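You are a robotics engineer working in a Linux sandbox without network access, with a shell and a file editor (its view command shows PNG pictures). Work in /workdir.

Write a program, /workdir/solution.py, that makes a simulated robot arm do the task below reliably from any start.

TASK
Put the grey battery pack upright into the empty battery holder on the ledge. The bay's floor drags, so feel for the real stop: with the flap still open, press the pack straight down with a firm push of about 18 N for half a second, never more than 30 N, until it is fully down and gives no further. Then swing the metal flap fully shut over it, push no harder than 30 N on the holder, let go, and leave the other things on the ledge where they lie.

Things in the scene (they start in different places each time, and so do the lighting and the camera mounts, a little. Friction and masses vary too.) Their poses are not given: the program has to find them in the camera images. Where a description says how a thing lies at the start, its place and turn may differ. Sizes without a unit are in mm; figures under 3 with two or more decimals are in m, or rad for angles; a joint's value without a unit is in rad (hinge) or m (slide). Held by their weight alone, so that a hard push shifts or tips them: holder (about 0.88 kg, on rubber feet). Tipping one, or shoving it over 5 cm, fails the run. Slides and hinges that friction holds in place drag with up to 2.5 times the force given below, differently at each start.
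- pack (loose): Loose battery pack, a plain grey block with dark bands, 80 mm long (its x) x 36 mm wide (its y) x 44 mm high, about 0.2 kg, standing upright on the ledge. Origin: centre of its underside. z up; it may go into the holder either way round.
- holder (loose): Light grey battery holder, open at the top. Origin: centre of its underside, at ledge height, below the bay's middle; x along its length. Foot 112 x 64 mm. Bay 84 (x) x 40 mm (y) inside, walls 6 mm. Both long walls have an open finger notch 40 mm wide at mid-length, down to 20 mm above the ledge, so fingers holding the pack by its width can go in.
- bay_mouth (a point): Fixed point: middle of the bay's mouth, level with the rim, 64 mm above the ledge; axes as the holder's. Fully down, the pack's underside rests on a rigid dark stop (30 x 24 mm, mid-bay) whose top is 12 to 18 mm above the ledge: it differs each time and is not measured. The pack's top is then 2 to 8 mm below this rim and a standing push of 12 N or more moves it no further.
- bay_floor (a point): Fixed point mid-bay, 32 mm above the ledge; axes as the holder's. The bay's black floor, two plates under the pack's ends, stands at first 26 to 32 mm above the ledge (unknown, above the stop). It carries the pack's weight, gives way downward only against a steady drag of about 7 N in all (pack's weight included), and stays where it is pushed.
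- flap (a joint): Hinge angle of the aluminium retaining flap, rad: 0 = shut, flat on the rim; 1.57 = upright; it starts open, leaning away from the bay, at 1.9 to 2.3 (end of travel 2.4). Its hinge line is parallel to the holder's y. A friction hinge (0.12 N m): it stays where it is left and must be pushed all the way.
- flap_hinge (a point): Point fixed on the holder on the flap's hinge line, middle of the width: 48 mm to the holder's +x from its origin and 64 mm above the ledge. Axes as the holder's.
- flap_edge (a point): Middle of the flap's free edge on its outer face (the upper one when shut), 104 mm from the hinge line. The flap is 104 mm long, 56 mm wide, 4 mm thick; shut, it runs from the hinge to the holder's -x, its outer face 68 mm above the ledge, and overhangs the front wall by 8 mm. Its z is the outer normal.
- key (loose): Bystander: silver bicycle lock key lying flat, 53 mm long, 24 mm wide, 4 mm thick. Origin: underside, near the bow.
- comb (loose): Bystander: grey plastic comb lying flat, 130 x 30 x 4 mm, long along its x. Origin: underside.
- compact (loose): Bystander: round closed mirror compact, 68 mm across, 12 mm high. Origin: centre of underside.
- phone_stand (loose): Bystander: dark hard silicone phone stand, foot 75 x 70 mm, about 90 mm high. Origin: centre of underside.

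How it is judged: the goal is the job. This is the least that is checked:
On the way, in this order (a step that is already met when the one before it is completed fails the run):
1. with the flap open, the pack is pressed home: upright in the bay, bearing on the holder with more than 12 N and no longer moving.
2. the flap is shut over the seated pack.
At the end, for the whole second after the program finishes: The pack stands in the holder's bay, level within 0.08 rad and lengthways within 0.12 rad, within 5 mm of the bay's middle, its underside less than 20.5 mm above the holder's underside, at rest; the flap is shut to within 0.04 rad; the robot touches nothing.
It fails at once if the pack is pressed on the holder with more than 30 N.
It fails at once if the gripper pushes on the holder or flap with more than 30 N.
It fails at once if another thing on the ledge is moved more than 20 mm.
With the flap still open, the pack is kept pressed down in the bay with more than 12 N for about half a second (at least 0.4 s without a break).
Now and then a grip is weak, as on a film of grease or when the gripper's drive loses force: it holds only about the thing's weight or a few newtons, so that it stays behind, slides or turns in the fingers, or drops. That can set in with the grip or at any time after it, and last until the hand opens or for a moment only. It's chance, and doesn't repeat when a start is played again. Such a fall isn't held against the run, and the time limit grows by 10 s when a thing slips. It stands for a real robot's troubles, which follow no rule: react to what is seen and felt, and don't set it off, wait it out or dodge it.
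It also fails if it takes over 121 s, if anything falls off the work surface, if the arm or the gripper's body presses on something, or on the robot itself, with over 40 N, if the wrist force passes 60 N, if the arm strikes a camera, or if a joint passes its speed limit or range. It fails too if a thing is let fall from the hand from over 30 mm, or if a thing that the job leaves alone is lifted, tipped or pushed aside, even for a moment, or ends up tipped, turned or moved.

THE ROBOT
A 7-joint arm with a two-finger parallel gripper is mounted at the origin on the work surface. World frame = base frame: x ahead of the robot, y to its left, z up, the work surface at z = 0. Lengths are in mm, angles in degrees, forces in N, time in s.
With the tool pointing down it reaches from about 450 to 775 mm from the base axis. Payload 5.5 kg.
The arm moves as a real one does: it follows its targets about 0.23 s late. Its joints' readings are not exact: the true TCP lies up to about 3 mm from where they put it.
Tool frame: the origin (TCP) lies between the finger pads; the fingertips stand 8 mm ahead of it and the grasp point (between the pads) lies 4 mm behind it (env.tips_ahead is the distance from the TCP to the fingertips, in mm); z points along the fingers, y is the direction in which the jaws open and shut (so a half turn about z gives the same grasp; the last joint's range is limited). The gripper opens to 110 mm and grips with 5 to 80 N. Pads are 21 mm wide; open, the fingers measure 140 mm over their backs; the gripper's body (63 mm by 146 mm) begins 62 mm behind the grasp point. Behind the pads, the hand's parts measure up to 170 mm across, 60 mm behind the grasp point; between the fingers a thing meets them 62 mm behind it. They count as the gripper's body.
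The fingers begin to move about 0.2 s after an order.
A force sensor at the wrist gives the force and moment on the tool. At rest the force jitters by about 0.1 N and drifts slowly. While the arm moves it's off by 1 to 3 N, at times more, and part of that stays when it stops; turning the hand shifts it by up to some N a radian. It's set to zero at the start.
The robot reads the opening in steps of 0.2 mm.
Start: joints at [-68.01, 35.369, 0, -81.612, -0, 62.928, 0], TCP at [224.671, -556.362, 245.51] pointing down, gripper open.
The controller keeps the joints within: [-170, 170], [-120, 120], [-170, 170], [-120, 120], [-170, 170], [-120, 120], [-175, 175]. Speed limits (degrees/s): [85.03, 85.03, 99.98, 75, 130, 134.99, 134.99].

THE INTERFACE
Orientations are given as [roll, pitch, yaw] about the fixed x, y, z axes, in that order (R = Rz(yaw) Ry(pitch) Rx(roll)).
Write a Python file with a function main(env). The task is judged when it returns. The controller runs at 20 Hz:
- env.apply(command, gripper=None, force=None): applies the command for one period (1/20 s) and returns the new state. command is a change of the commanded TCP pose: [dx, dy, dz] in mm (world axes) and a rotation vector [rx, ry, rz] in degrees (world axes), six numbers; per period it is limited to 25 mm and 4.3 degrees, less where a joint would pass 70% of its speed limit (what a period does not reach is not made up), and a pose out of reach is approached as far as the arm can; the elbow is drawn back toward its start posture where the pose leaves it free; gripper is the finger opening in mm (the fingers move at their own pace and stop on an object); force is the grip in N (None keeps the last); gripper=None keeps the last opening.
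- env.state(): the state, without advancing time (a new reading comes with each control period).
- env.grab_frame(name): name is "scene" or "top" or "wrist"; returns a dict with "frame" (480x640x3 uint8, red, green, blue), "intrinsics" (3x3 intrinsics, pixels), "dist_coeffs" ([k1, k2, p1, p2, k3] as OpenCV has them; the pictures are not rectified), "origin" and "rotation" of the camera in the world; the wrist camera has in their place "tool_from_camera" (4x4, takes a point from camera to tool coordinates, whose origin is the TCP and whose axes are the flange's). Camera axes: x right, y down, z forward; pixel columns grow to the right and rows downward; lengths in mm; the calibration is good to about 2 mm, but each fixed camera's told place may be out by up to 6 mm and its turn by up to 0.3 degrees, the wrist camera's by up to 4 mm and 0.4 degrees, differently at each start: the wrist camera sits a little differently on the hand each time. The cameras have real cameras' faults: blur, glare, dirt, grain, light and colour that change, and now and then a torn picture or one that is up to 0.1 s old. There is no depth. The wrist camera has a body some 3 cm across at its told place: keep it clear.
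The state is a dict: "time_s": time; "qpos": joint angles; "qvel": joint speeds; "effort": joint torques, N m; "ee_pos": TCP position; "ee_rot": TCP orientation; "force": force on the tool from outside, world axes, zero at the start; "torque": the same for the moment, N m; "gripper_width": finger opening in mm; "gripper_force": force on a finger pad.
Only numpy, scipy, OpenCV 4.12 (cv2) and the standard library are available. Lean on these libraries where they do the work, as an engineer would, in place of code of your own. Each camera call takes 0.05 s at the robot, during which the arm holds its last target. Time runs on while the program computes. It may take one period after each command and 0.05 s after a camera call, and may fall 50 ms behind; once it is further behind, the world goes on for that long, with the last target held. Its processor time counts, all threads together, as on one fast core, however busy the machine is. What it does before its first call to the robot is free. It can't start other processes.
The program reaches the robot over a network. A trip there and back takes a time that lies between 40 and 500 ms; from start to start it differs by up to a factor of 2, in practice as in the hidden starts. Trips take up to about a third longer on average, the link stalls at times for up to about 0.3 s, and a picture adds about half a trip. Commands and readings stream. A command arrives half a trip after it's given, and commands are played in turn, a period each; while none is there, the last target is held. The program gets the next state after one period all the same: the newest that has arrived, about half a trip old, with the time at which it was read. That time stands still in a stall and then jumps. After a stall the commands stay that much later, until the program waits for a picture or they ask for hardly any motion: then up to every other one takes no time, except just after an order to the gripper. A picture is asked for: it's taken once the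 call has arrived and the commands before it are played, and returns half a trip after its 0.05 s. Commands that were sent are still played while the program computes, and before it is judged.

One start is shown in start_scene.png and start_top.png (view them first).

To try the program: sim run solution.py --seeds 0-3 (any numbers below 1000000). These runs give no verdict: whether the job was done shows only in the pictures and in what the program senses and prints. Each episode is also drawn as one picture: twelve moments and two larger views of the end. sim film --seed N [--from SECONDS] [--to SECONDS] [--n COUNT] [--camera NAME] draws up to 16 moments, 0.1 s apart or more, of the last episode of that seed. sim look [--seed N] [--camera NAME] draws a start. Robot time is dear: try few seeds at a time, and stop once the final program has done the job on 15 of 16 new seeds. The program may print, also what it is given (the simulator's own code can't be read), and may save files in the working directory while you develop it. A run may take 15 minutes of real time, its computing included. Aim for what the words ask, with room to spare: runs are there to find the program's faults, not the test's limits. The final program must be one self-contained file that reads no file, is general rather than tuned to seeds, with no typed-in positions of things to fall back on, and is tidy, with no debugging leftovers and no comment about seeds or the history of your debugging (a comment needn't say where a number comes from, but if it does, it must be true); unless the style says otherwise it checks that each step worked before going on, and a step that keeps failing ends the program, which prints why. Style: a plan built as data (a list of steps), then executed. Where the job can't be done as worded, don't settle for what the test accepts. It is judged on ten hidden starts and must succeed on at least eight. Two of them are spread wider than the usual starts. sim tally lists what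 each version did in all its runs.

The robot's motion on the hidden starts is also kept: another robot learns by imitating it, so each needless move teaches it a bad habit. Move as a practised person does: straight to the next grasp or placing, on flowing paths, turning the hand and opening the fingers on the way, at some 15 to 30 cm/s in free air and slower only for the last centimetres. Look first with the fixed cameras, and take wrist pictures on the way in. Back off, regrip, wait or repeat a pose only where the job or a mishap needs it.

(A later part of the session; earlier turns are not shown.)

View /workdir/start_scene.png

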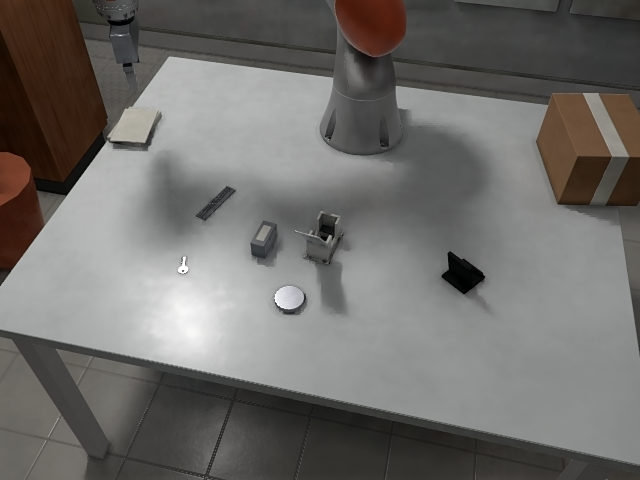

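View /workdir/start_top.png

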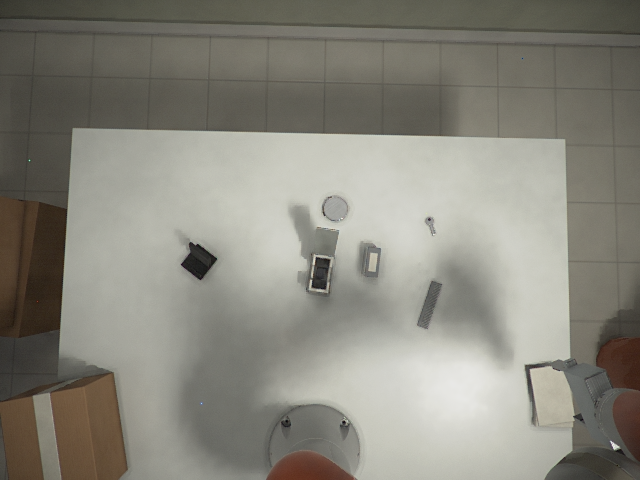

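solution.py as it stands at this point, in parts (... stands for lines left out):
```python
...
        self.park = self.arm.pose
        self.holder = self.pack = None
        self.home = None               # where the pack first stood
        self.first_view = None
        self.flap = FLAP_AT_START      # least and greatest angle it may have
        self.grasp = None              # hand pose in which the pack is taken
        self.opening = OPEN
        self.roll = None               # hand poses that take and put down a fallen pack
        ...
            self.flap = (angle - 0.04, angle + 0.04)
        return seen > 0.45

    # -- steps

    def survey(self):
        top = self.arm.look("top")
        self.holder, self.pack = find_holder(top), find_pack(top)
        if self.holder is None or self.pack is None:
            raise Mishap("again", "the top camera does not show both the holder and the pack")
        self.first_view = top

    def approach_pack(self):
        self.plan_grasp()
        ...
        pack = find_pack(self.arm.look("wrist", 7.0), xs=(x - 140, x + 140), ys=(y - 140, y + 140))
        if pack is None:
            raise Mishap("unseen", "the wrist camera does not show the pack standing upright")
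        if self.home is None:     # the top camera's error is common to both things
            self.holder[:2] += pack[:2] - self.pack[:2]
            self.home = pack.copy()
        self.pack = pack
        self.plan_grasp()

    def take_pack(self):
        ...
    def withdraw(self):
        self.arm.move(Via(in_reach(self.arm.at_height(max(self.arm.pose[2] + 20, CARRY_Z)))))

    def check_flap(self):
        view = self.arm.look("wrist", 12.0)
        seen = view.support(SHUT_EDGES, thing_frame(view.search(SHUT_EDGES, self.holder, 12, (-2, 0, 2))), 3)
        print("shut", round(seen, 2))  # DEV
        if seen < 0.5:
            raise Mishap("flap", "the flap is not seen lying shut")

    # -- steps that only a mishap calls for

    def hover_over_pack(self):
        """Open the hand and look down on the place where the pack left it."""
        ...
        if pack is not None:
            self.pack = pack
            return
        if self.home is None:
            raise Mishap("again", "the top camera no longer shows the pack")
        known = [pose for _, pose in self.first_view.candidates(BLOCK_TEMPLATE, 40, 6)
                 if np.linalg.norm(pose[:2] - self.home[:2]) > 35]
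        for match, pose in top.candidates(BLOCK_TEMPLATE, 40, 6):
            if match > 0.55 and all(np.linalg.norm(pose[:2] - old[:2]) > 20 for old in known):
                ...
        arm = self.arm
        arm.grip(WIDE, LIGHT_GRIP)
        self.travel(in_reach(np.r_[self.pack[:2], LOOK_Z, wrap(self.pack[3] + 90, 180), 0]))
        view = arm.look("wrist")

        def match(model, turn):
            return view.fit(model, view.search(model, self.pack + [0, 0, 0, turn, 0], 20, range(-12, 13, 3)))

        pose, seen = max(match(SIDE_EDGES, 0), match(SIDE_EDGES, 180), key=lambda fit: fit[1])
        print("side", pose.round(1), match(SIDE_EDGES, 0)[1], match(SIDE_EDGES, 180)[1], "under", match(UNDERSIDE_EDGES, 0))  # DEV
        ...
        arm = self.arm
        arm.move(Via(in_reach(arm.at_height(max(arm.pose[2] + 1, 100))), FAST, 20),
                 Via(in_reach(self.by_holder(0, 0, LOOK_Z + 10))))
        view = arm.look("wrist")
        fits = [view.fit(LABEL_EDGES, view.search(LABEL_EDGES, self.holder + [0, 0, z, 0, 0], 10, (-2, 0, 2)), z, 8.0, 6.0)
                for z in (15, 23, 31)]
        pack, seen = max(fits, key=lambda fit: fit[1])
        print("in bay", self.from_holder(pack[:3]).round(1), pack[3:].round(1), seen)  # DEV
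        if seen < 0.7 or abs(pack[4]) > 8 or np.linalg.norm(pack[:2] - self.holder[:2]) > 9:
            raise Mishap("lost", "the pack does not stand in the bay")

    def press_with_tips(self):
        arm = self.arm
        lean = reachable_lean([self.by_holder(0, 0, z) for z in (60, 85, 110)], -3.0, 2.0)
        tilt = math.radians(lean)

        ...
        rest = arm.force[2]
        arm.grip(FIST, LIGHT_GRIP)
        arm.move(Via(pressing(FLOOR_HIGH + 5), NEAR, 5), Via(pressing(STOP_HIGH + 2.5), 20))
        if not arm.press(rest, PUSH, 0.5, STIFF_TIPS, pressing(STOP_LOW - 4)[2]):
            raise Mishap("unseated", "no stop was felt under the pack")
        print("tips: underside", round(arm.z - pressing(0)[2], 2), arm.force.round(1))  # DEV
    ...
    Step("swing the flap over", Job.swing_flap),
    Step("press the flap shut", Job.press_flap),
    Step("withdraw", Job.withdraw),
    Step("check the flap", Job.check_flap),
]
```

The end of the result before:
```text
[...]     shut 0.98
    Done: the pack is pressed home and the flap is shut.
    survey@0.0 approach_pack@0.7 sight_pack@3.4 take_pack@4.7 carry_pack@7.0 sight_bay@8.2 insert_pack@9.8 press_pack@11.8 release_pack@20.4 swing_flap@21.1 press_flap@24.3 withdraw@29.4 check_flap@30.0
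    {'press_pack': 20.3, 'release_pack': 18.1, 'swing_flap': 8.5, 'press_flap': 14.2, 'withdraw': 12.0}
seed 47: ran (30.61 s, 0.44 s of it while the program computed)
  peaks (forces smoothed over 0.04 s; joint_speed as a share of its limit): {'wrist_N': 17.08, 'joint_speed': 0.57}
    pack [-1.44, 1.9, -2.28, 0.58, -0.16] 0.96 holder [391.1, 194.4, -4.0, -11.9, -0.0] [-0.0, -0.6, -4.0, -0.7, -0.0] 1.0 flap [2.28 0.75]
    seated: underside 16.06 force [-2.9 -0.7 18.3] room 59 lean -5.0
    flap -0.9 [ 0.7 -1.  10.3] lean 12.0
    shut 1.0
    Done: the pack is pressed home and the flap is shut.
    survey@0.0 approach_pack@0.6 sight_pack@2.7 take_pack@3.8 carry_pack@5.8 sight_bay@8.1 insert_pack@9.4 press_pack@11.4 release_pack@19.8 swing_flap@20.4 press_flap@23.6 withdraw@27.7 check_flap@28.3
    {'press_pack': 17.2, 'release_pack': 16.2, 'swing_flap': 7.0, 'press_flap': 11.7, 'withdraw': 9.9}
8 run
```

```bash
cd /workdir; cat > t12.py <<'E'
from solution import *
import pickle,glob
rng=np.random.default_rng(0)
print('drags',[round(float(np.median([s['force'][2] for n,c,s in pickle.load(open(f,'rb'))['log'] if n=='press_pack'] or [0]))+2,1) for f in sorted(glob.glob('data/run*.pkl'))])
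for sd in (23,32):
    for nm,cam,f,s,j in pickle.load(open(f'data/run{sd}.pkl','rb'))['pics']:
        if nm=='sight_pack_in_bay':
            v=View(f,frame(s['ee_pos'],s['ee_rot'])); print('open flap, shut support',v.support(SHUT_EDGES, thing_frame(v.search(SHUT_EDGES, j['holder'], 12, (-2, 0, 2))), 3))
D={'noise':lambda a:a*.7+rng.normal(0,7,a.shape[:2]+(1,)),'blur':lambda a:cv2.GaussianBlur(a,(0,0),1.0),'dark':lambda a:a*.35+rng.normal(0,2,a.shape),'bright':lambda a:a*1.6,'veil':lambda a:a*.55+110}
res={k:[0,0,0,0] for k in list(D)+['scene']}
for i in range(16):
    d=pickle.load(open(f'data/s{i}.pkl','rb')); v=View(d['top']); h,p=find_holder(v),find_pack(v)
    for k in res:
        if k=='scene': v=View(d['scene'])
        else: f=dict(d['top']); f['frame']=D[k](f['frame'].astype(np.float32)).clip(0,255).astype(np.uint8); v=View(f)
        for n,(a,b,per) in enumerate(((find_holder(v),h,360),(find_pack(v),p,180))):
            if a is None: res[k][2*n]+=1
            elif np.linalg.norm(a[:2]-b[:2])>(22 if k=='scene' else 5) or abs(wrap(a[3]-b[3],per))>5: res[k][2*n+1]+=1; print(i,k,n,a.round(),b.round())
print('holder none/wrong, pack none/wrong',res)
E
python3 t12.py
cat > t13.py <<'E'
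from solution import *
class Env:
    def __init__(s,rng,drag,stop,ks,kc,trip):
        s.__dict__.update(locals()); s.t=0; s.cmd=[56.5]; s.f=56.5; s.floor=56.5+drag/ks; s.q=[]; s.H=[(0,s.floor,drag)]; s.c=56.5; s.pl=[56.5]*3; s.stall=0; s.peak=0; s.held=0; s.seen=s.H[0]
    def state(s): t,z,F=s.seen; return dict(time_s=t,ee_pos=np.array([480,0,z]),ee_rot=[180,0,180],force=np.array([0,0,F]))
    def apply(s,c,**k):
        s.t+=DT; s.c+=c[2]; s.q.append((s.t+s.trip/2,s.c))
        if s.t>s.stall and s.rng.random()<.02: s.stall=s.t+s.rng.uniform(.1,.3)
        x=s.pl[-1]
        if s.t>s.stall:
            for _ in range(1+(int(s.t/DT)%2)):
                if s.q and s.q[0][0]<=s.t: x=s.q.pop(0)[1]
        s.pl.append(x); s.f+=(s.pl[-2]-s.f)*.32; k=1/(1/s.ks+1/s.kc)
        s.floor=max(s.stop,min(s.floor,s.f+s.drag/k)); F=max(0,(s.floor-s.f)*k); s.peak=max(s.peak,F); s.held+=DT*(F>12 and s.floor==s.stop); s.F=F
        s.H.append((s.t,s.f+F/s.ks+s.rng.normal(0,.018),F+s.rng.normal(0,.1)))
        if s.t>s.stall: s.seen=[h for h in s.H[-12:] if h[0]<=max(s.t-s.trip/2,0)][-1]
        return s.state()
rng=np.random.default_rng(0)
for drag in (5,7,12,15,17.5):
    R=[]
    for i in range(40):
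        e=Env(rng,drag,rng.uniform(49,55),rng.uniform(50,80),rng.uniform(100,200),rng.uniform(.15,.4)); a=Arm(e); a.pose[2]=a.target[2,3]=56.5
        ok=a.press(rng.uniform(-1,1),PUSH,.5,STIFF_GRIP,45); R.append((ok,e.floor==e.stop,e.peak,e.F,e.t,e.held))
    R=np.array(R); print(drag,'ok',R[:,0].mean(),'home',R[:,1].mean(),'peak',R[:,2].max().round(1),'final',R[:,3].mean().round(1),'t',R[:,4].mean().round(1),R[:,4].max().round(1),'held',R[:,5].min().round(2))
E
python3 t13.py
```

```text
5 ok 1.0 home 1.0 peak 25.3 final 19.0 t 8.1 16.6 held 0.75
7 ok 1.0 home 1.0 peak 24.9 final 19.0 t 9.8 16.5 held 0.75
12 ok 1.0 home 1.0 peak 25.5 final 19.9 t 14.3 24.9 held 0.8
15 ok 1.0 home 1.0 peak 26.5 final 20.0 t 18.0 30.8 held 0.8
17.5 ok 1.0 home 0.225 peak 27.1 final 17.8 t 8.2 30.4 held 0.0
Traceback (most recent call last):
  File "/workdir/t12.py", line 4, in <module>
    print('drags',[round(float(np.median([s['force'][2] for n,c,s in pickle.load(open(f,'rb'))['log'] if n=='press_pack'] or [0]))+2,1) for f in sorted(glob.glob('data/run*.pkl'))])
                                                                     ~~~~~~~~~~~^^^^^^^^^^^^^^
ModuleNotFoundError: No module named 'program'
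```

```bash
cd /workdir; echo "from solution import *" > program.py; sed -i 's/if k!=.arm./if k not in ("arm","first_view")/' wrap.py; python3 t12.py; sed -i 's|s.floor=56.5+drag/ks|s.floor=56.5+drag*(1/ks+1/kc)|; s|for drag in (5,7,12,15,17.5)|for drag in (7,15,17.5)|' t13.py; python3 t13.py; sed 's|s.floor=56.5+drag\*(1/ks+1/kc)|s.floor=55.5|; s|s.H=\[(0,s.floor,drag)\]|s.H=[(0,56.5,0)]|; s|PUSH,.5,STIFF_GRIP|PUSH+2.5,.5,STIFF_TIPS|; s|rng.uniform(100,200)|rng.uniform(30,45)|' t13.py > t14.py; python3 t14.py
```

```text
drags [2.0, 7.1, 6.8, 2.0, 7.1, 7.4, 7.5, 6.4, 7.5, 2.0, 2.0, 6.8, 6.8, 2.0, 7.4, 2.0, 7.2, 6.8, 2.0, 7.1, 6.7, 7.2, 7.4, 7.4, 6.8, 7.5, 7.5, 6.7, 6.8]
open flap, shut support 0.906168073903808
open flap, shut support 0.6917656885639978
11 scene 0 [551. -20.   0.   7.   0.] [548. -24.  -0. -13.   0.]
holder none/wrong, pack none/wrong {'noise': [0, 0, 0, 0], 'blur': [0, 0, 0, 0], 'dark': [0, 0, 0, 0], 'bright': [0, 0, 0, 0], 'veil': [0, 0, 1, 0], 'scene': [8, 1, 0, 0]}
7 ok 1.0 home 1.0 peak 25.0 final 19.5 t 8.8 16.0 held 0.8
15 ok 1.0 home 1.0 peak 27.0 final 19.9 t 15.1 25.9 held 0.9
17.5 ok 1.0 home 1.0 peak 26.7 final 21.8 t 19.8 31.9 held 0.85
7 ok 1.0 home 1.0 peak 26.8 final 20.6 t 7.5 12.6 held 0.85
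15 ok 1.0 home 1.0 peak 25.1 final 21.6 t 10.0 15.1 held 0.9
17.5 ok 1.0 home 1.0 peak 27.4 final 22.4 t 13.8 20.7 held 0.85
```

```bash
cd /workdir; python3 - <<'E'
s=open('solution.py').read()
def R(a,b):
    global s
    assert s.count(a)==1,a
    s=s.replace(a,b)
R('''        print("shut", round(seen, 2))  # DEV
        if seen < 0.5:
''','''        print("shut", round(seen, 2), round(self.pack_in_bay(view)[1], 2))  # DEV
        if seen < 0.5 or self.pack_in_bay(view)[1] > 0.85:
''')
R('''        view = arm.look("wrist")
        fits = [view.fit(LABEL_EDGES, view.search(LABEL_EDGES, self.holder + [0, 0, z, 0, 0], 10, (-2, 0, 2)), z, 8.0, 6.0)
                for z in (15, 23, 31)]
        pack, seen = max(fits, key=lambda fit: fit[1])
''','''        pack, seen = self.pack_in_bay(arm.look("wrist"))
''')
R('''    # -- steps

''','''    def pack_in_bay(self, view):
        """The best fit of the pack's label inside the bay, and its support."""
        starts = [view.search(LABEL_EDGES, self.holder + [0, 0, z, 0, 0], 8, [0]) for z in (15, 23, 31)]
        return max((view.fit(LABEL_EDGES, pose, pose[2], 8.0, 6.0) for pose in starts), key=lambda fit: fit[1])

    # -- steps

''')
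R("arm.press(rest, PUSH, 0.5, STIFF_TIPS,","arm.press(rest, PUSH + 2.5, 0.5, STIFF_TIPS,")
R('''    def press_with_tips(self):
''','''    def press_with_tips(self):
        """The floor's drag may not be felt on the way here, so push a little above its greatest."""
''')
R('''        if self.holder is None or self.pack is None:
            raise Mishap("again", "the top camera does not show both the holder and the pack")
        self.first_view = top
''','''        self.first_view, self.seen_together = top, self.pack is not None
        if self.pack is None:
            self.pack = find_pack(self.arm.look("scene"))
        if self.holder is None or self.pack is None:
            raise Mishap("again", "the fixed cameras do not show both the holder and the pack")
''')
R('''        if self.home is None:     # the top camera's error is common to both things
            self.holder[:2] += pack[:2] - self.pack[:2]
            self.home = pack.copy()
''','''        if self.home is None:
            self.home = pack.copy()
            if self.seen_together:     # the top camera's error is common to both things
                self.holder[:2] += pack[:2] - self.pack[:2]
''')
R('''        self.first_view = None
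''','''        self.first_view = None
        self.seen_together = False
''')
open('solution.py','w').write(s)
E
cat > t15.py <<'E'
from solution import *
import pickle,glob
for fn in sorted(glob.glob('data/run*.pkl')):
    for nm,cam,f,s,j in pickle.load(open(fn,'rb'))['pics']:
        if nm in('sight_pack_in_bay','check_flap'):
            J=Job.__new__(Job); J.holder=j['holder']; print(nm[:5],round(J.pack_in_bay(View(f,frame(s['ee_pos'],s['ee_rot'])))[1],2),end='; ')
E
python3 t15.py; cat solution.py
```

```text
check 0.31; check 0.34; check 0.28; check 0.16; check 0.11; check 0.32; check 0.3; check 0.34; sight 1.0; check 0.08; check 0.16; check 0.21; check 0.62; sight 1.0; check 0.22; check 0.38; check 0.54; check 0.13; check 0.57; check 0.46; check 0.38; check 0.4; check 0.39; check 0.15; check 0.19; """Put the battery pack into its holder, press it home and shut the flap.

Lengths are in mm, forces in N and angles in degrees, except the flap's angle (rad).
A hand pose is [x, y, z, heading, lean]: the TCP, the bearing of the side that carries the
wrist camera, and how far the top of the hand leans toward that side.
"""
import copy
import itertools
import math
from collections import Counter, namedtuple

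import cv2
import numpy as np
from scipy.optimize import least_squares
from scipy.spatial.transform import Rotation

cv2.setNumThreads(1)

# The things.
PACK_WIDTH, PACK_TOP = 36.0, 44.0
RIM = 64.0
STOP_LOW, STOP_HIGH = 12.0, 18.0
FLOOR_HIGH = 32.0
HINGE = np.array([48.0, 0.0, RIM])
FLAP_LENGTH, FLAP_THICKNESS = 104.0, 4.0
FLAP_BOX = ((-FLAP_LENGTH, -28, 0), (0, 28, FLAP_THICKNESS))
FLAP_AT_START = (1.9, 2.3)

# The robot.
DT = 0.05
SHOULDER_Z, UPPER_ARM, FOREARM, WRIST_TO_TCP = 360.0, 420.0, 400.0, 275.5
SPAN_MIN, SPAN_MAX = 414.0, 780.0            # shoulder to wrist
JOINT_RANGES = np.array([160.0, 115.0, 120.0, 160.0, 115.0, 165.0])       # all but the third joint
JOINT_SPEEDS = 0.6 * np.array([85.0, 85.0, 75.0, 130.0, 135.0, 135.0])
HAND_DOWN = np.diag([-1.0, 1.0, -1.0, 1.0])
CAMERA_IN_HAND = np.array([-82.0, 18.5, -130.0])
FINGER_HALF = 10.5
BAY_BIAS = (-0.8, 0.4)        # where the bay lies from where the wrist camera puts it: along, toward the hand

# How the job is done.
FAST, NEAR, ACCELERATION = 280.0, 100.0, 700.0
GRASP_Z = 37.0                # TCP above the pack's underside
LOOK_Z, CARRY_Z = 120.0, 135.0
GRASP_LEAN, SWEEP_LEAN = -6.0, 12.0
CAMERA_ROOM = 23.0            # from the wrist camera's centre to the flap
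WIDE, OPEN, RELEASED, CLAMPED, FIST = 102.0, 62.0, 48.0, 24.0, 3.0
FIRM_GRIP = 45.0
LIGHT_GRIP = 10.0             # lets the pack slide, under 30 N, if it should catch the rim
PUSH, FLAP_PUSH = 18.0, 10.0
PEAK = 25.0                   # the most a stop may give when it is met unawares
STIFF_GRIP, STIFF_TIPS = 50.0, 30.0     # N/mm pressing down 480 mm from the base
TRIES = 3


class Mishap(Exception):
    """A step did not work; `kind` selects the recovery steps."""

    def __init__(self, kind, why):
        super().__init__(why)
        self.kind = kind


# ---------------------------------------------------------------- geometry

def frame(position=(0, 0, 0), rpy=(0, 0, 0)):
    T = np.eye(4)
    T[:3, :3] = Rotation.from_euler("xyz", rpy, degrees=True).as_matrix()
    T[:3, 3] = position
    return T


def carry(T, points):
    return np.asarray(points, float) @ T[:3, :3].T + T[:3, 3]


def wrap(angle, period=360.0):
    return (angle + period / 2) % period - period / 2


def thing_frame(pose):
    """Frame of [x, y, z, yaw, pitch], the form shared by things and the hand."""
    return frame(pose[:3], (0, pose[4], pose[3]))


def hand_frame(pose):
    return thing_frame(pose) @ HAND_DOWN


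def pose_of(T):
    _, pitch, yaw = Rotation.from_matrix(T[:3, :3]).as_euler("xyz", degrees=True)
    return np.r_[T[:3, 3], yaw, pitch]


def hand_pose_of(T):
    return pose_of(T @ HAND_DOWN)


def flap_frame(holder, angle):
    """Origin on the hinge, -x along the flap, z its outer normal."""
    return thing_frame(holder) @ frame(HINGE, (0, math.degrees(angle), 0))


def wrist_from_shoulder(poses):
    heading, lean = np.radians(poses[..., 3]), np.radians(poses[..., 4])
    up = np.stack([np.sin(lean) * np.cos(heading), np.sin(lean) * np.sin(heading), np.cos(lean)], -1)
    return poses[..., :3] + WRIST_TO_TCP * up - [0, 0, SHOULDER_Z]


def joints(poses):
    """Joint angles with the third joint at zero, near enough to pace and vet a path."""
    poses = np.atleast_2d(poses)
    w = wrist_from_shoulder(poses)
    span = np.linalg.norm(w, axis=1)
    elbow = np.arccos(np.clip((span ** 2 - UPPER_ARM ** 2 - FOREARM ** 2) / (2 * UPPER_ARM * FOREARM), -1, 1))
    shoulder = np.arccos(w[:, 2] / span) - np.arctan2(FOREARM * np.sin(elbow), UPPER_ARM + FOREARM * np.cos(elbow))
    base, shoulder, elbow = np.degrees([np.arctan2(w[:, 1], w[:, 0]), shoulder, elbow])
    forearm = Rotation.from_euler("ZY", np.c_[base, shoulder + elbow], degrees=True)
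    hand = Rotation.from_euler("ZY", poses[:, 3:] + [0, 180], degrees=True)
    wrist = (forearm.inv() * hand).as_euler("ZYZ", degrees=True)
    twist = base - poses[:, 3]
    return np.c_[base, shoulder, elbow, wrist[:, :2], twist + wrap(wrist[:, 2] - twist)]


def reachable_lean(poses, wish, margin=0.0):
    """The lean nearest to `wish` at which all the poses are within reach."""
    leans = wish + np.arange(-30, 30.01, 0.25)
    trial = np.repeat(np.atleast_2d(poses)[None].astype(float), len(leans), 0)
    trial[..., 4] = leans[:, None]
    span = np.linalg.norm(wrist_from_shoulder(trial), axis=-1)
    excess = np.maximum(SPAN_MIN + margin - span, span - SPAN_MAX).clip(0).max(1)
    return leans[np.argmin(abs(leans - wish) + 10 * excess)]


def with_height(pose, z):
    return np.r_[pose[:2], z, pose[3:]]


def in_reach(pose):
    return np.r_[pose[:4], reachable_lean(pose, pose[4], 3.0)]


def box_distance(T, low, high, points):
    """Distance of world points from a box given in the frame T."""
    p = carry(np.linalg.inv(T), points)
    return np.linalg.norm(p - np.clip(p, low, high), axis=-1)


# ---------------------------------------------------------------- vision

Edges = namedtuple("Edges", "points along bright signed")


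def edges(*segments):
    """Sample (start, end, toward the brighter side, is that side known) every 2 mm or so."""
    rows = []
    for start, end, bright, signed in segments:
        start, end = np.array(start, float), np.array(end, float)
        length = np.linalg.norm(end - start)
        for p in np.linspace(start, end, int(length / 2) + 1):
            rows.append((p, (end - start) / length, bright, signed))
    return Edges(*map(np.array, zip(*rows)))


def rectangle(hx, hy, z, signed, corner=2.0):
    """The sides of a level rectangle, brighter inside."""
    return [side for s in (-1, 1) for side in (
        ((s * hx, corner - hy, z), (s * hx, hy - corner, z), (-s, 0, 0), signed),
        ((corner - hx, s * hy, z), (hx - corner, s * hy, z), (0, -s, 0), signed))]


def flap_edges(z):
    return edges(*[((-100, y, z), (-12, y, z), (0, 1, 0), False) for y in (-28, 28)],
                 ((-FLAP_LENGTH, -25, z), (-FLAP_LENGTH, 25, z), (1, 0, 0), False))


LABEL_HALF = (25.0, 10.0)
LABEL_EDGES = edges(*rectangle(*LABEL_HALF, PACK_TOP, True))
HELD_EDGES = edges(*rectangle(*LABEL_HALF, PACK_TOP, True), ((39.6, -15, 0.4), (39.6, 15, 0.4), (1, 0, 0), False))
BAY_EDGES = edges(*[side for s in (-1, 1) for side in (
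    ((s * 42, -17, RIM), (s * 42, 17, RIM), (s, 0, 0), True),
    ((23, s * 20, RIM), (39, s * 20, RIM), (0, s, 0), True),
    ((-39, s * 20, RIM), (-23, s * 20, RIM), (0, s, 0), True))])
# A pack on its side, its top toward +y: outline, two long dark bands, and four short ones by the top.
SIDE_EDGES = edges(*rectangle(39.5, 21.5, PACK_WIDTH, False), *[
    ((x + s * 1.5, low, PACK_WIDTH), (x + s * 1.5, 17, PACK_WIDTH), (s, 0, 0), True)
    for x, low in ((-30, -16), (-8, 8), (-2.7, 8), (2.7, 8), (8, 8), (30, -16)) for s in (-1, 1)])
UNDERSIDE_EDGES = edges(*rectangle(39.5, 17.5, PACK_TOP, False))
FLAP_INSIDE, FLAP_OUTSIDE = flap_edges(0.0), flap_edges(FLAP_THICKNESS)
SHUT_EDGES = FLAP_OUTSIDE._replace(points=FLAP_OUTSIDE.points + HINGE)

GAMMA = 2.6   # undoes the tone curve, so that blur does not shift edges toward their dark side
CELL = 2.5    # mm per pixel of the plan view that is searched


def template(half, inner, inner_shade):
    """Plan view of a rectangle with a lighter (+1) or darker (-1) one inside it."""
    x, y = (np.abs(np.arange(-round(h / CELL), round(h / CELL) + 1)) * CELL for h in half)
    cover = np.outer(np.clip((inner[1] - y) / CELL + 0.5, 0, 1), np.clip((inner[0] - x) / CELL + 0.5, 0, 1))
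    return cv2.GaussianBlur((inner_shade * cover).astype(np.float32), (0, 0), 0.6)


PACK_TEMPLATE = template((37, 15), LABEL_HALF, 1)
BAY_TEMPLATE = template((47, 25), (42, 20), -1)
BLOCK_TEMPLATE = template((46, 27), (40, 21), -1)


class View:
    """One picture, with the means to find models of the things in it."""

    def __init__(self, shot, tool=None):
        self.K = np.array(shot["intrinsics"], float)
        self.distortion = np.array(shot["dist_coeffs"], float)
        self.tool = tool
        self.camera = (frame(shot["origin"], shot["rotation"]) if tool is None
                       else tool @ np.array(shot["tool_from_camera"]))
        self.from_world = np.linalg.inv(self.camera)
        self.grey = cv2.cvtColor(shot["frame"], cv2.COLOR_RGB2GRAY).astype(np.float32)
        light = cv2.pow(self.grey, GAMMA)
        smooth = cv2.GaussianBlur(light, (0, 0), 0.7 if tool is None else 1.3)
        level = GAMMA * (cv2.GaussianBlur(light, (0, 0), 8) + 25 ** GAMMA)
        # Gradient as a share of the local brightness per pixel.
        self.gradient = np.dstack([cv2.Sobel(smooth, -1, dx, 1 - dx, scale=1 / 8) / level for dx in (1, 0)])
        self.clear_edge = 0.05 if tool is None else 0.02

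    def project(self, points):
        c = carry(self.from_world, points)
        x, y = c[..., 0] / c[..., 2], c[..., 1] / c[..., 2]
        r = np.minimum(x * x + y * y, 1.5)
        k1, k2, p1, p2, k3 = self.distortion
        radial = 1 + r * (k1 + r * (k2 + r * k3))
        u = x * radial + 2 * p1 * x * y + p2 * (r + 2 * x * x)
        v = y * radial + 2 * p2 * x * y + p1 * (r + 2 * y * y)
        return np.stack([self.K[0, 0] * u + self.K[0, 2], self.K[1, 1] * v + self.K[1, 2]], -1)

    def hide(self, T, low, high):
        """Ignore the part of the picture that a box covers."""
        corners = np.stack(np.meshgrid(*zip(low, high)), -1).reshape(-1, 3)
        cv2.fillConvexPoly(self.gradient, cv2.convexHull(self.project(carry(T, corners)).astype(np.int32)), (0, 0))

    def candidates(self, pattern, height, count, xs=(250, 850), ys=(-520, 520)):
        """Best matches of a template at a height, as (correlation, pose)."""
        xs, ys = np.arange(*xs, CELL), np.arange(*ys, CELL)
        pixels = self.project(np.stack(np.broadcast_arrays(xs[None], ys[:, None], height), -1)).astype(np.float32)
        blur = 0.6 if self.tool is None else 2.0
        plan = cv2.remap(np.log(cv2.GaussianBlur(self.grey, (0, 0), blur) + 12), pixels, None,
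                         cv2.INTER_LINEAR, borderMode=cv2.BORDER_REPLICATE)
        corners = np.array([[0, 0], [len(xs), 0], [0, len(ys)], [len(xs), len(ys)]])
        yaws, scores = range(-90, 90, 10), []
        for yaw in yaws:
            M = cv2.getRotationMatrix2D((0, 0), yaw, 1)
            turned = corners @ M[:, :2].T
            M[:, 2] = -turned.min(0)
            size = tuple(np.ceil(np.ptp(turned, axis=0)).astype(int))
            score = cv2.matchTemplate(cv2.warpAffine(plan, M, size), pattern, cv2.TM_CCOEFF_NORMED)
            M[:, 2] -= (np.array(pattern.shape[::-1]) - 1) / 2
            scores.append(cv2.warpAffine(score, M, plan.shape[::-1], flags=cv2.WARP_INVERSE_MAP | cv2.INTER_LINEAR))
        best, found = np.max(scores, 0), []
        for _ in range(count):
            _, peak, _, (j, i) = cv2.minMaxLoc(best)
            found.append((peak, np.array([xs[j], ys[i], 0, yaws[np.argmax([s[i, j] for s in scores])], 0.0])))
            cv2.circle(best, (j, i), 14, -1, -1)
        return found

    def place(self, model, T):
        """Pixels of a model's edge points, and their normals toward the brighter side."""
        pixels, along, bright = self.project(carry(T, model.points + np.array(
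            [0 * model.along, model.along, model.bright])))
        normals = (along - pixels)[:, ::-1] * [1, -1]
        normals *= np.sign((normals * (bright - pixels)).sum(1) + 1e-9)[:, None]
        return pixels, normals / np.linalg.norm(normals, axis=1, keepdims=True)

    def strength(self, model, pixels, normals):
        """Edge strength at pixels[trial, point]; 1 is a clear edge."""
        g = cv2.remap(self.gradient, pixels.astype(np.float32), None, cv2.INTER_LINEAR)
        across = g[..., 0] * normals[:, 0] + g[..., 1] * normals[:, 1]
        along = g[..., 0] * normals[:, 1] - g[..., 1] * normals[:, 0]
        return (np.where(model.signed, across, abs(across)) - 0.5 * abs(along)) / self.clear_edge

    def support(self, model, T, slack=1.0):
        """The share of a model's edges that the picture shows."""
        pixels, normals = self.place(model, T)
        shifts = np.linspace(-slack, slack, 5)[:, None, None]
        return float(self.strength(model, pixels + shifts * normals, normals).max(0).clip(0, 1).mean())

    def search(self, model, pose, reach, turns):
        """Slide and turn a model in its level plane to where its edges fit best."""
        centre = carry(thing_frame(pose), model.points.mean(0))
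        pixels_per_mm = self.project(centre + np.eye(3)[:2]) - self.project(centre)
        step = (1.0 if self.tool is None else 2.5) / np.linalg.norm(pixels_per_mm[0])
        moves = np.stack(np.meshgrid(*[np.arange(-reach, reach + step, step)] * 2), -1).reshape(-1, 2)
        trials = []
        for turn in turns:
            pixels, normals = self.place(model, thing_frame(pose + [0, 0, 0, turn, 0]))
            strength = self.strength(model, pixels + (moves @ pixels_per_mm)[:, None], normals)
            score = np.sqrt(strength.clip(0, 4)).mean(1)
            trials.append((score.max(), pose + [*moves[score.argmax()], 0, turn, 0]))
        return max(trials, key=lambda trial: trial[0])[1]

    def fit(self, model, pose, z=0.0, z_spread=0.01, pitch_spread=0.01):
        """Refine a pose by least squares on the nearest edges; returns it and its support."""
        prior = np.r_[pose[:2], z, pose[3:]]
        spread = np.array([30, 30, z_spread, 30, pitch_spread])
        for reach in (2.0, 1.5) if self.tool is None else (6.0, 4.0, 3.0):
            pixels, normals = self.place(model, thing_frame(pose))
            shifts = np.arange(-reach, reach + 0.1, 0.25)
            profile = self.strength(model, pixels + shifts[:, None, None] * normals, normals)
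            crest = (profile - 0.7 * profile.max(0)).clip(0)
            targets = pixels + (shifts @ crest / (crest.sum(0) + 1e-9))[:, None] * normals
            weight = np.sqrt(profile.max(0).clip(0, 1))

            def residuals(p):
                miss = ((self.project(carry(thing_frame(p), model.points)) - targets) * normals).sum(1)
                return np.r_[weight * miss / (1 + miss ** 2) ** 0.25, 2 * (p - prior) / spread]

            pose = least_squares(residuals, pose, method="lm", xtol=1e-5, ftol=1e-4).x
        return pose, self.support(model, thing_frame(pose))

    def flap_angle(self, holder, angles):
< truncated lines 319-711 >
...ring the pack beside the holder, where the camera sees both it and the bay."""
        side = 1 if self.from_holder(self.arm.pose[:3])[1] > 10 else -1
        self.travel(in_reach(self.by_holder(0, 10 + side * 90, CARRY_Z, self.grasp[4])), watch=self.check_held)

    def sight_bay(self):
        """Measure pack and bay in one picture, so that the camera's own errors cancel."""
        for _ in range(2):
            view = self.arm.look("wrist", 1.2)
            self.check_held()
            expected = pose_of(view.tool @ self.held)
            pack = view.search(LABEL_EDGES, expected, 12, [0])
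            for model in (LABEL_EDGES, HELD_EDGES):
                pack, seen = view.fit(model, pack, expected[2], 6.0, 6.0)
            if seen > 0.65:
                break
        else:
            raise Mishap("askew", "the pack is not where the fingers took it")
        open_view = copy.deepcopy(view)
        open_view.hide(thing_frame(pack), (-42, -20, 0), (42, 20, PACK_TOP))
        open_view.hide(view.tool, (-13, -36, -70), (13, 36, 10))
        holder, rim = open_view.fit(BAY_EDGES, open_view.search(BAY_EDGES, self.holder, 16, range(-6, 7, 2)), 0.0, 6.0)
        print("pack", (pack - expected).round(2).tolist(), round(seen, 2), "holder", holder.round(1).tolist(), (holder - self.holder).round(1).tolist(), round(rim, 2), "flap", np.round(view.flap_angle(holder, OPEN_ANGLES), 2))  # DEV
        if rim < 0.6:
            raise Mishap("again", "the wrist camera does not show the bay")
        self.measure_flap(open_view, holder, OPEN_ANGLES)

        slid, turned = pack[2] - expected[2] - holder[2], pack[4] - expected[4]
        if -2.5 < slid < 4.0 and abs(turned) < 1.5:     # it sits as it was taken
            pack = view.fit(HELD_EDGES, np.r_[pack[:4], expected[4]], expected[2] + holder[2], 0.8)[0]
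            pack[2] = expected[2] + holder[2]
        # The jaws centre and square the pack, and the holder stands on the ledge: what the
        # picture says otherwise is the camera's error.
        across = view.tool[:3, 1]
        error = np.r_[across[:2] * (across @ (pack - expected)[:3]), holder[2], wrap(pack[3] - expected[3]), 0]
        self.held = np.linalg.inv(view.tool) @ thing_frame(pack - error)
        self.holder = holder - error
        side = np.sign(self.from_holder(self.arm.pose[:3])[1])
        self.holder[:3] = carry(thing_frame(self.holder), (BAY_BIAS[0], side * BAY_BIAS[1], 0))

        lean = self.over_bay(0)[4]
        strain = abs(reachable_lean([self.over_bay(z) for z in (15, 45, 75)], lean, -2.0) - lean)
        if slid < -8 or abs(turned) > 6 or strain > 1 or self.camera_room(self.over_bay(26)) < CAMERA_ROOM - 4:
            raise Mishap("askew", "the pack has slid or turned in the fingers")

    def lowest_in_grip(self):
        """How low the pack's underside may go before the camera nears the flap."""
        heights = np.arange(STOP_LOW - 4, 27.0)
        return next((z for z in heights if self.camera_room(self.over_bay(z)) > CAMERA_ROOM), heights[-1])

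    def insert_pack(self):
        arm = self.arm
        offset, free = self.over_bay(0)[2], [arm.force[2]]

        def watch():
            self.check_held()
            if arm.z - offset > FLOOR_HIGH + 6:
                if arm.z - offset < RIM + 12 and arm.force[2] > np.median(free) + 5:
                    raise Mishap("blocked", "the pack caught on the holder")
                free.append(arm.force[2])

        end = max(STOP_HIGH + 1.5, self.lowest_in_grip())
        arm.move(Via(self.over_bay(RIM + 28), 200, 16), Via(self.over_bay(RIM + 4), NEAR),
                 Via(self.over_bay(FLOOR_HIGH + 2), 60), Via(self.over_bay(end), 25), watch=watch)
        self.rest = np.median(free[-10:])

    def press_pack(self):
        arm, slack = self.arm, []

        def watch():
            self.check_held()
            slack.append(arm.force[2] < self.rest + 3 or arm.state["gripper_force"] < FIRM_GRIP / 2)
            if sum(slack[-40:]) > 30:
                raise Mishap("unseated", "the fingers slide along the pack")

        arm.hold(2.0, until=lambda: arm.z < arm.pose[2] + 0.8)
        arm.grip(CLAMPED, FIRM_GRIP)
        if not arm.press(self.rest, PUSH, 0.5, STIFF_GRIP, self.over_bay(self.lowest_in_grip())[2], watch):
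            raise Mishap("unseated", "the stop lies lower than the hand may go with the pack in its grip")
        print("seated: underside", round(arm.z - self.over_bay(0)[2], 2), "force", (arm.force - [0, 0, self.rest]).round(1), "room", round(self.camera_room(arm.pose)), "lean", arm.pose[4].round(1))  # DEV

    def release_pack(self):
        arm = self.arm
        arm.grip(RELEASED, LIGHT_GRIP)
        if not arm.hold(1.5, until=lambda: arm.state["gripper_width"] > 43):
            raise Mishap("again", "the fingers did not open")

    def swing_flap(self):
        """Rise over the flap's edge, closing the fingers, come down behind it and bring it over."""
        arm = self.arm
        angles = np.linspace(min(self.flap[1] + 0.12, 2.5), 0.0, 24)[:-1]
        self.sweep_lean = SWEEP_LEAN
        self.sweep_lean = reachable_lean([self.on_flap(a) for a in angles], SWEEP_LEAN, 5.0)
        arc = [self.on_flap(a) for a in angles]
        edge = self.from_holder(carry(flap_frame(self.holder, self.flap[0]), (-FLAP_LENGTH, 0, 0)))
        over = max(edge[2] + self.tips + 18, arc[0][2] + 15)
        vias = [Via(in_reach(arm.at_height(100)), FAST, 25)] if arm.pose[2] < 90 else []
        if self.from_holder(arm.pose[:3])[0] < edge[0] - 45:
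            vias.append(Via(in_reach(self.by_holder(edge[0] - 35, 0, over, self.sweep_lean / 2)), FAST, 25))
        vias.append(Via(self.by_holder(self.from_holder(arc[0][:3])[0] + 8, 0, over, self.sweep_lean), FAST, 20))
        vias += [Via(pose, 90 if i < 3 else 160, 10) for i, pose in enumerate(arc[:-1])]
        vias += [Via(arc[-1], NEAR, 5), Via(self.on_flap(0, 1.5), 40)]

        def watch():
            if arm.pose[2] > 100 and arm.grip_force != FIRM_GRIP:
                arm.grip(FIST, FIRM_GRIP)
            if arm.z > 90 and np.linalg.norm(arm.force) > 18:
                raise Mishap("flap", "the flap does not give way")

        arm.move(*vias, watch=watch)

    def press_flap(self):
        if not self.arm.press(0.0, FLAP_PUSH, 0.2, STIFF_TIPS, self.on_flap(0, -4.0)[2]):
            raise Mishap("flap", "the flap was not felt to come down on the rim")
        arm = self.arm; print("flap", round(arm.z - self.on_flap(0)[2], 2), arm.force.round(1), "lean", self.sweep_lean)  # DEV

    def withdraw(self):
        self.arm.move(Via(in_reach(self.arm.at_height(max(self.arm.pose[2] + 20, CARRY_Z)))))

    def check_flap(self):
        view = self.arm.look("wrist", 12.0)
        seen = view.support(SHUT_EDGES, thing_frame(view.search(SHUT_EDGES, self.holder, 12, (-2, 0, 2))), 3)
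        print("shut", round(seen, 2), round(self.pack_in_bay(view)[1], 2))  # DEV
        if seen < 0.5 or self.pack_in_bay(view)[1] > 0.85:
            raise Mishap("flap", "the flap is not seen lying shut")

    # -- steps that only a mishap calls for

    def hover_over_pack(self):
        """Open the hand and look down on the place where the pack left it."""
        self.arm.grip(OPEN, FIRM_GRIP)
        self.travel(in_reach(np.r_[self.pack[:2], LOOK_Z, self.arm.pose[3], GRASP_LEAN]))

    def search_pack(self):
        """Take the arm out of the top camera's view and look for the pack, upright or fallen."""
        self.arm.grip(WIDE, LIGHT_GRIP)
        self.travel(self.park)
        top = self.arm.look("top", 12.0)
        pack = find_pack(top)
        if pack is not None:
            self.pack = pack
            return
        if self.home is None:
            raise Mishap("again", "the top camera no longer shows the pack")
        known = [pose for _, pose in self.first_view.candidates(BLOCK_TEMPLATE, 40, 6)
                 if np.linalg.norm(pose[:2] - self.home[:2]) > 35]
        for match, pose in top.candidates(BLOCK_TEMPLATE, 40, 6):
            if match > 0.55 and all(np.linalg.norm(pose[:2] - old[:2]) > 20 for old in known):
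                self.pack = pose
                raise Mishap("fallen", "the pack has fallen over")
        raise Mishap("again", "the pack is nowhere to be seen")

    def sight_fallen_pack(self):
        arm = self.arm
        arm.grip(WIDE, LIGHT_GRIP)
        self.travel(in_reach(np.r_[self.pack[:2], LOOK_Z, wrap(self.pack[3] + 90, 180), 0]))
        view = arm.look("wrist")

        def match(model, turn):
            return view.fit(model, view.search(model, self.pack + [0, 0, 0, turn, 0], 20, range(-12, 13, 3)))

        pose, seen = max(match(SIDE_EDGES, 0), match(SIDE_EDGES, 180), key=lambda fit: fit[1])
        print("side", pose.round(1), match(SIDE_EDGES, 0)[1], match(SIDE_EDGES, 180)[1], "under", match(UNDERSIDE_EDGES, 0))  # DEV
        if seen > 0.6:
            self.roll = self.plan_roll(pose, PACK_WIDTH, PACK_TOP, [pose[3] + 90])
            return
        pose, seen = match(UNDERSIDE_EDGES, 0)
        if seen < 0.6:
            raise Mishap("again", "the wrist camera does not show how the pack lies")
        self.roll = self.plan_roll(pose, PACK_TOP, PACK_WIDTH, [pose[3] + 90, pose[3] - 90])

    def roll_pack(self):
        arm, (take, put) = self.arm, self.roll
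        over_take, over_put = with_height(take, LOOK_Z), with_height(put, LOOK_Z)

        def holding():
            return 75 < arm.state["gripper_width"] < 86 and arm.state["gripper_force"] > 1

        def watch():
            if arm.state["gripper_width"] < 75:
                raise Mishap("unseen", "the pack has left the fingers")

        arm.move(Via(over_take, FAST, 20), Via(take, NEAR))
        arm.arrive(6.0)
        arm.grip(OPEN, 2 * LIGHT_GRIP)
        if not arm.hold(1.5, until=holding):
            raise Mishap("unseen", "the fingers did not close on the pack's ends")
        arm.move(Via(over_take, 200, 40), Via(over_put, 200, 30), Via(put + [0, 0, 7, 0, 0], 80), watch=watch)
        arm.grip(OPEN, 0.6 * LIGHT_GRIP)
        arm.hold(0.3)
        arm.move(Via(put, 25))
        arm.arrive(2.0)
        arm.grip(WIDE, LIGHT_GRIP)
        arm.hold(1.5, until=lambda: arm.state["gripper_width"] > 95)
        self.pack = np.r_[put[:2], 0, put[3] + 90, 0]
        arm.move(Via(over_put, FAST, 30), Via(in_reach(np.r_[put[:2], LOOK_Z, put[3], 0])))

    def back_out(self):
        self.arm.move(Via(in_reach(self.arm.at_height(CARRY_Z + 10))), watch=self.check_held)

    def set_pack_down(self):
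        """Stand the pack where it came from; the light grip lets the ledge level it."""
        arm = self.arm
        self.pack[:2] = self.grasp[:2]
        self.travel(in_reach(with_height(self.grasp, CARRY_Z)),
                    Via(self.grasp + [0, 0, 30, 0, 0], 150), Via(self.grasp - [0, 0, 4, 0, 0], 50),
                    watch=self.check_held)
        arm.arrive(6.0)
        self.release_pack()

    def sight_pack_in_bay(self):
        arm = self.arm
        arm.move(Via(in_reach(arm.at_height(max(arm.pose[2] + 1, 100))), FAST, 20),
                 Via(in_reach(self.by_holder(0, 0, LOOK_Z + 10))))
        pack, seen = self.pack_in_bay(arm.look("wrist"))
        print("in bay", self.from_holder(pack[:3]).round(1), pack[3:].round(1), seen)  # DEV
        if seen < 0.7 or abs(pack[4]) > 8 or np.linalg.norm(pack[:2] - self.holder[:2]) > 9:
            raise Mishap("lost", "the pack does not stand in the bay")

    def press_with_tips(self):
        """The floor's drag may not be felt on the way here, so push a little above its greatest."""
        arm = self.arm
        lean = reachable_lean([self.by_holder(0, 0, z) for z in (60, 85, 110)], -3.0, 2.0)
        tilt = math.radians(lean)

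        def pressing(underside):
            z = underside + PACK_TOP + self.tips * math.cos(tilt) + FINGER_HALF * abs(math.sin(tilt))
            return self.by_holder(0, 0, z, lean)

        rest = arm.force[2]
        arm.grip(FIST, LIGHT_GRIP)
        arm.move(Via(pressing(FLOOR_HIGH + 5), NEAR, 5), Via(pressing(STOP_HIGH + 2.5), 20))
        if not arm.press(rest, PUSH + 2.5, 0.5, STIFF_TIPS, pressing(STOP_LOW - 4)[2]):
            raise Mishap("unseated", "no stop was felt under the pack")
        print("tips: underside", round(arm.z - pressing(0)[2], 2), arm.force.round(1))  # DEV

    def sight_flap(self):
        if not self.measure_flap(self.arm.look("wrist"), self.holder, np.arange(0.0, 2.42, 0.03)):
            raise Mishap("again", "the wrist camera does not show the flap")


# ---------------------------------------------------------------- the plan

Step = namedtuple("Step", "name action")

PLAN = [
    Step("find the pack and the holder", Job.survey),
    Step("go to the pack", Job.approach_pack),
    Step("sight the pack", Job.sight_pack),
    Step("take the pack", Job.take_pack),
    Step("carry the pack to the holder", Job.carry_pack),
    Step("sight the bay", Job.sight_bay),
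    Step("lower the pack into the bay", Job.insert_pack),
    Step("press the pack home", Job.press_pack),
    Step("let go of the pack", Job.release_pack),
    Step("swing the flap over", Job.swing_flap),
    Step("press the flap shut", Job.press_flap),
    Step("withdraw", Job.withdraw),
    Step("check the flap", Job.check_flap),
]


def plan_from(action):
    return PLAN[[step.action for step in PLAN].index(action):]


REGRASP = [Step("look where the pack was left", Job.hover_over_pack)] + plan_from(Job.sight_pack)
SET_DOWN = [Step("set the pack down", Job.set_pack_down)] + REGRASP

# What remains to be done after each kind of mishap; "again" repeats the step itself.
RECOVERY = {
    "lost": REGRASP,
    "unseen": [Step("search for the pack", Job.search_pack)] + plan_from(Job.approach_pack),
    "fallen": [Step("sight the fallen pack", Job.sight_fallen_pack),
               Step("stand the pack up", Job.roll_pack)] + plan_from(Job.approach_pack),
    "askew": SET_DOWN,
    "blocked": [Step("back out of the bay", Job.back_out)] + SET_DOWN,
    "unseated": [Step("let go of the pack", Job.release_pack),
                 Step("see that the pack is in the bay", Job.sight_pack_in_bay),
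                 Step("press the pack home with the fingertips", Job.press_with_tips)] + plan_from(Job.swing_flap),
    "flap": [Step("withdraw", Job.withdraw), Step("sight the flap", Job.sight_flap)] + plan_from(Job.swing_flap),
}


def main(env):
    job, steps, failures = Job(env), list(PLAN), Counter()
    while steps:
        step = steps.pop(0)
        try:
            step.action(job)
        except Mishap as mishap:
            failures[step.name] += 1
            if failures[step.name] > TRIES:
                print(f"Giving up, '{step.name}' keeps failing: {mishap}.")
                return
            print(f"Mishap in '{step.name}': {mishap}.")
            steps = [step] + steps if mishap.kind == "again" else list(RECOVERY[mishap.kind])
    print("Done: the pack is pressed home and the flap is shut.")
```

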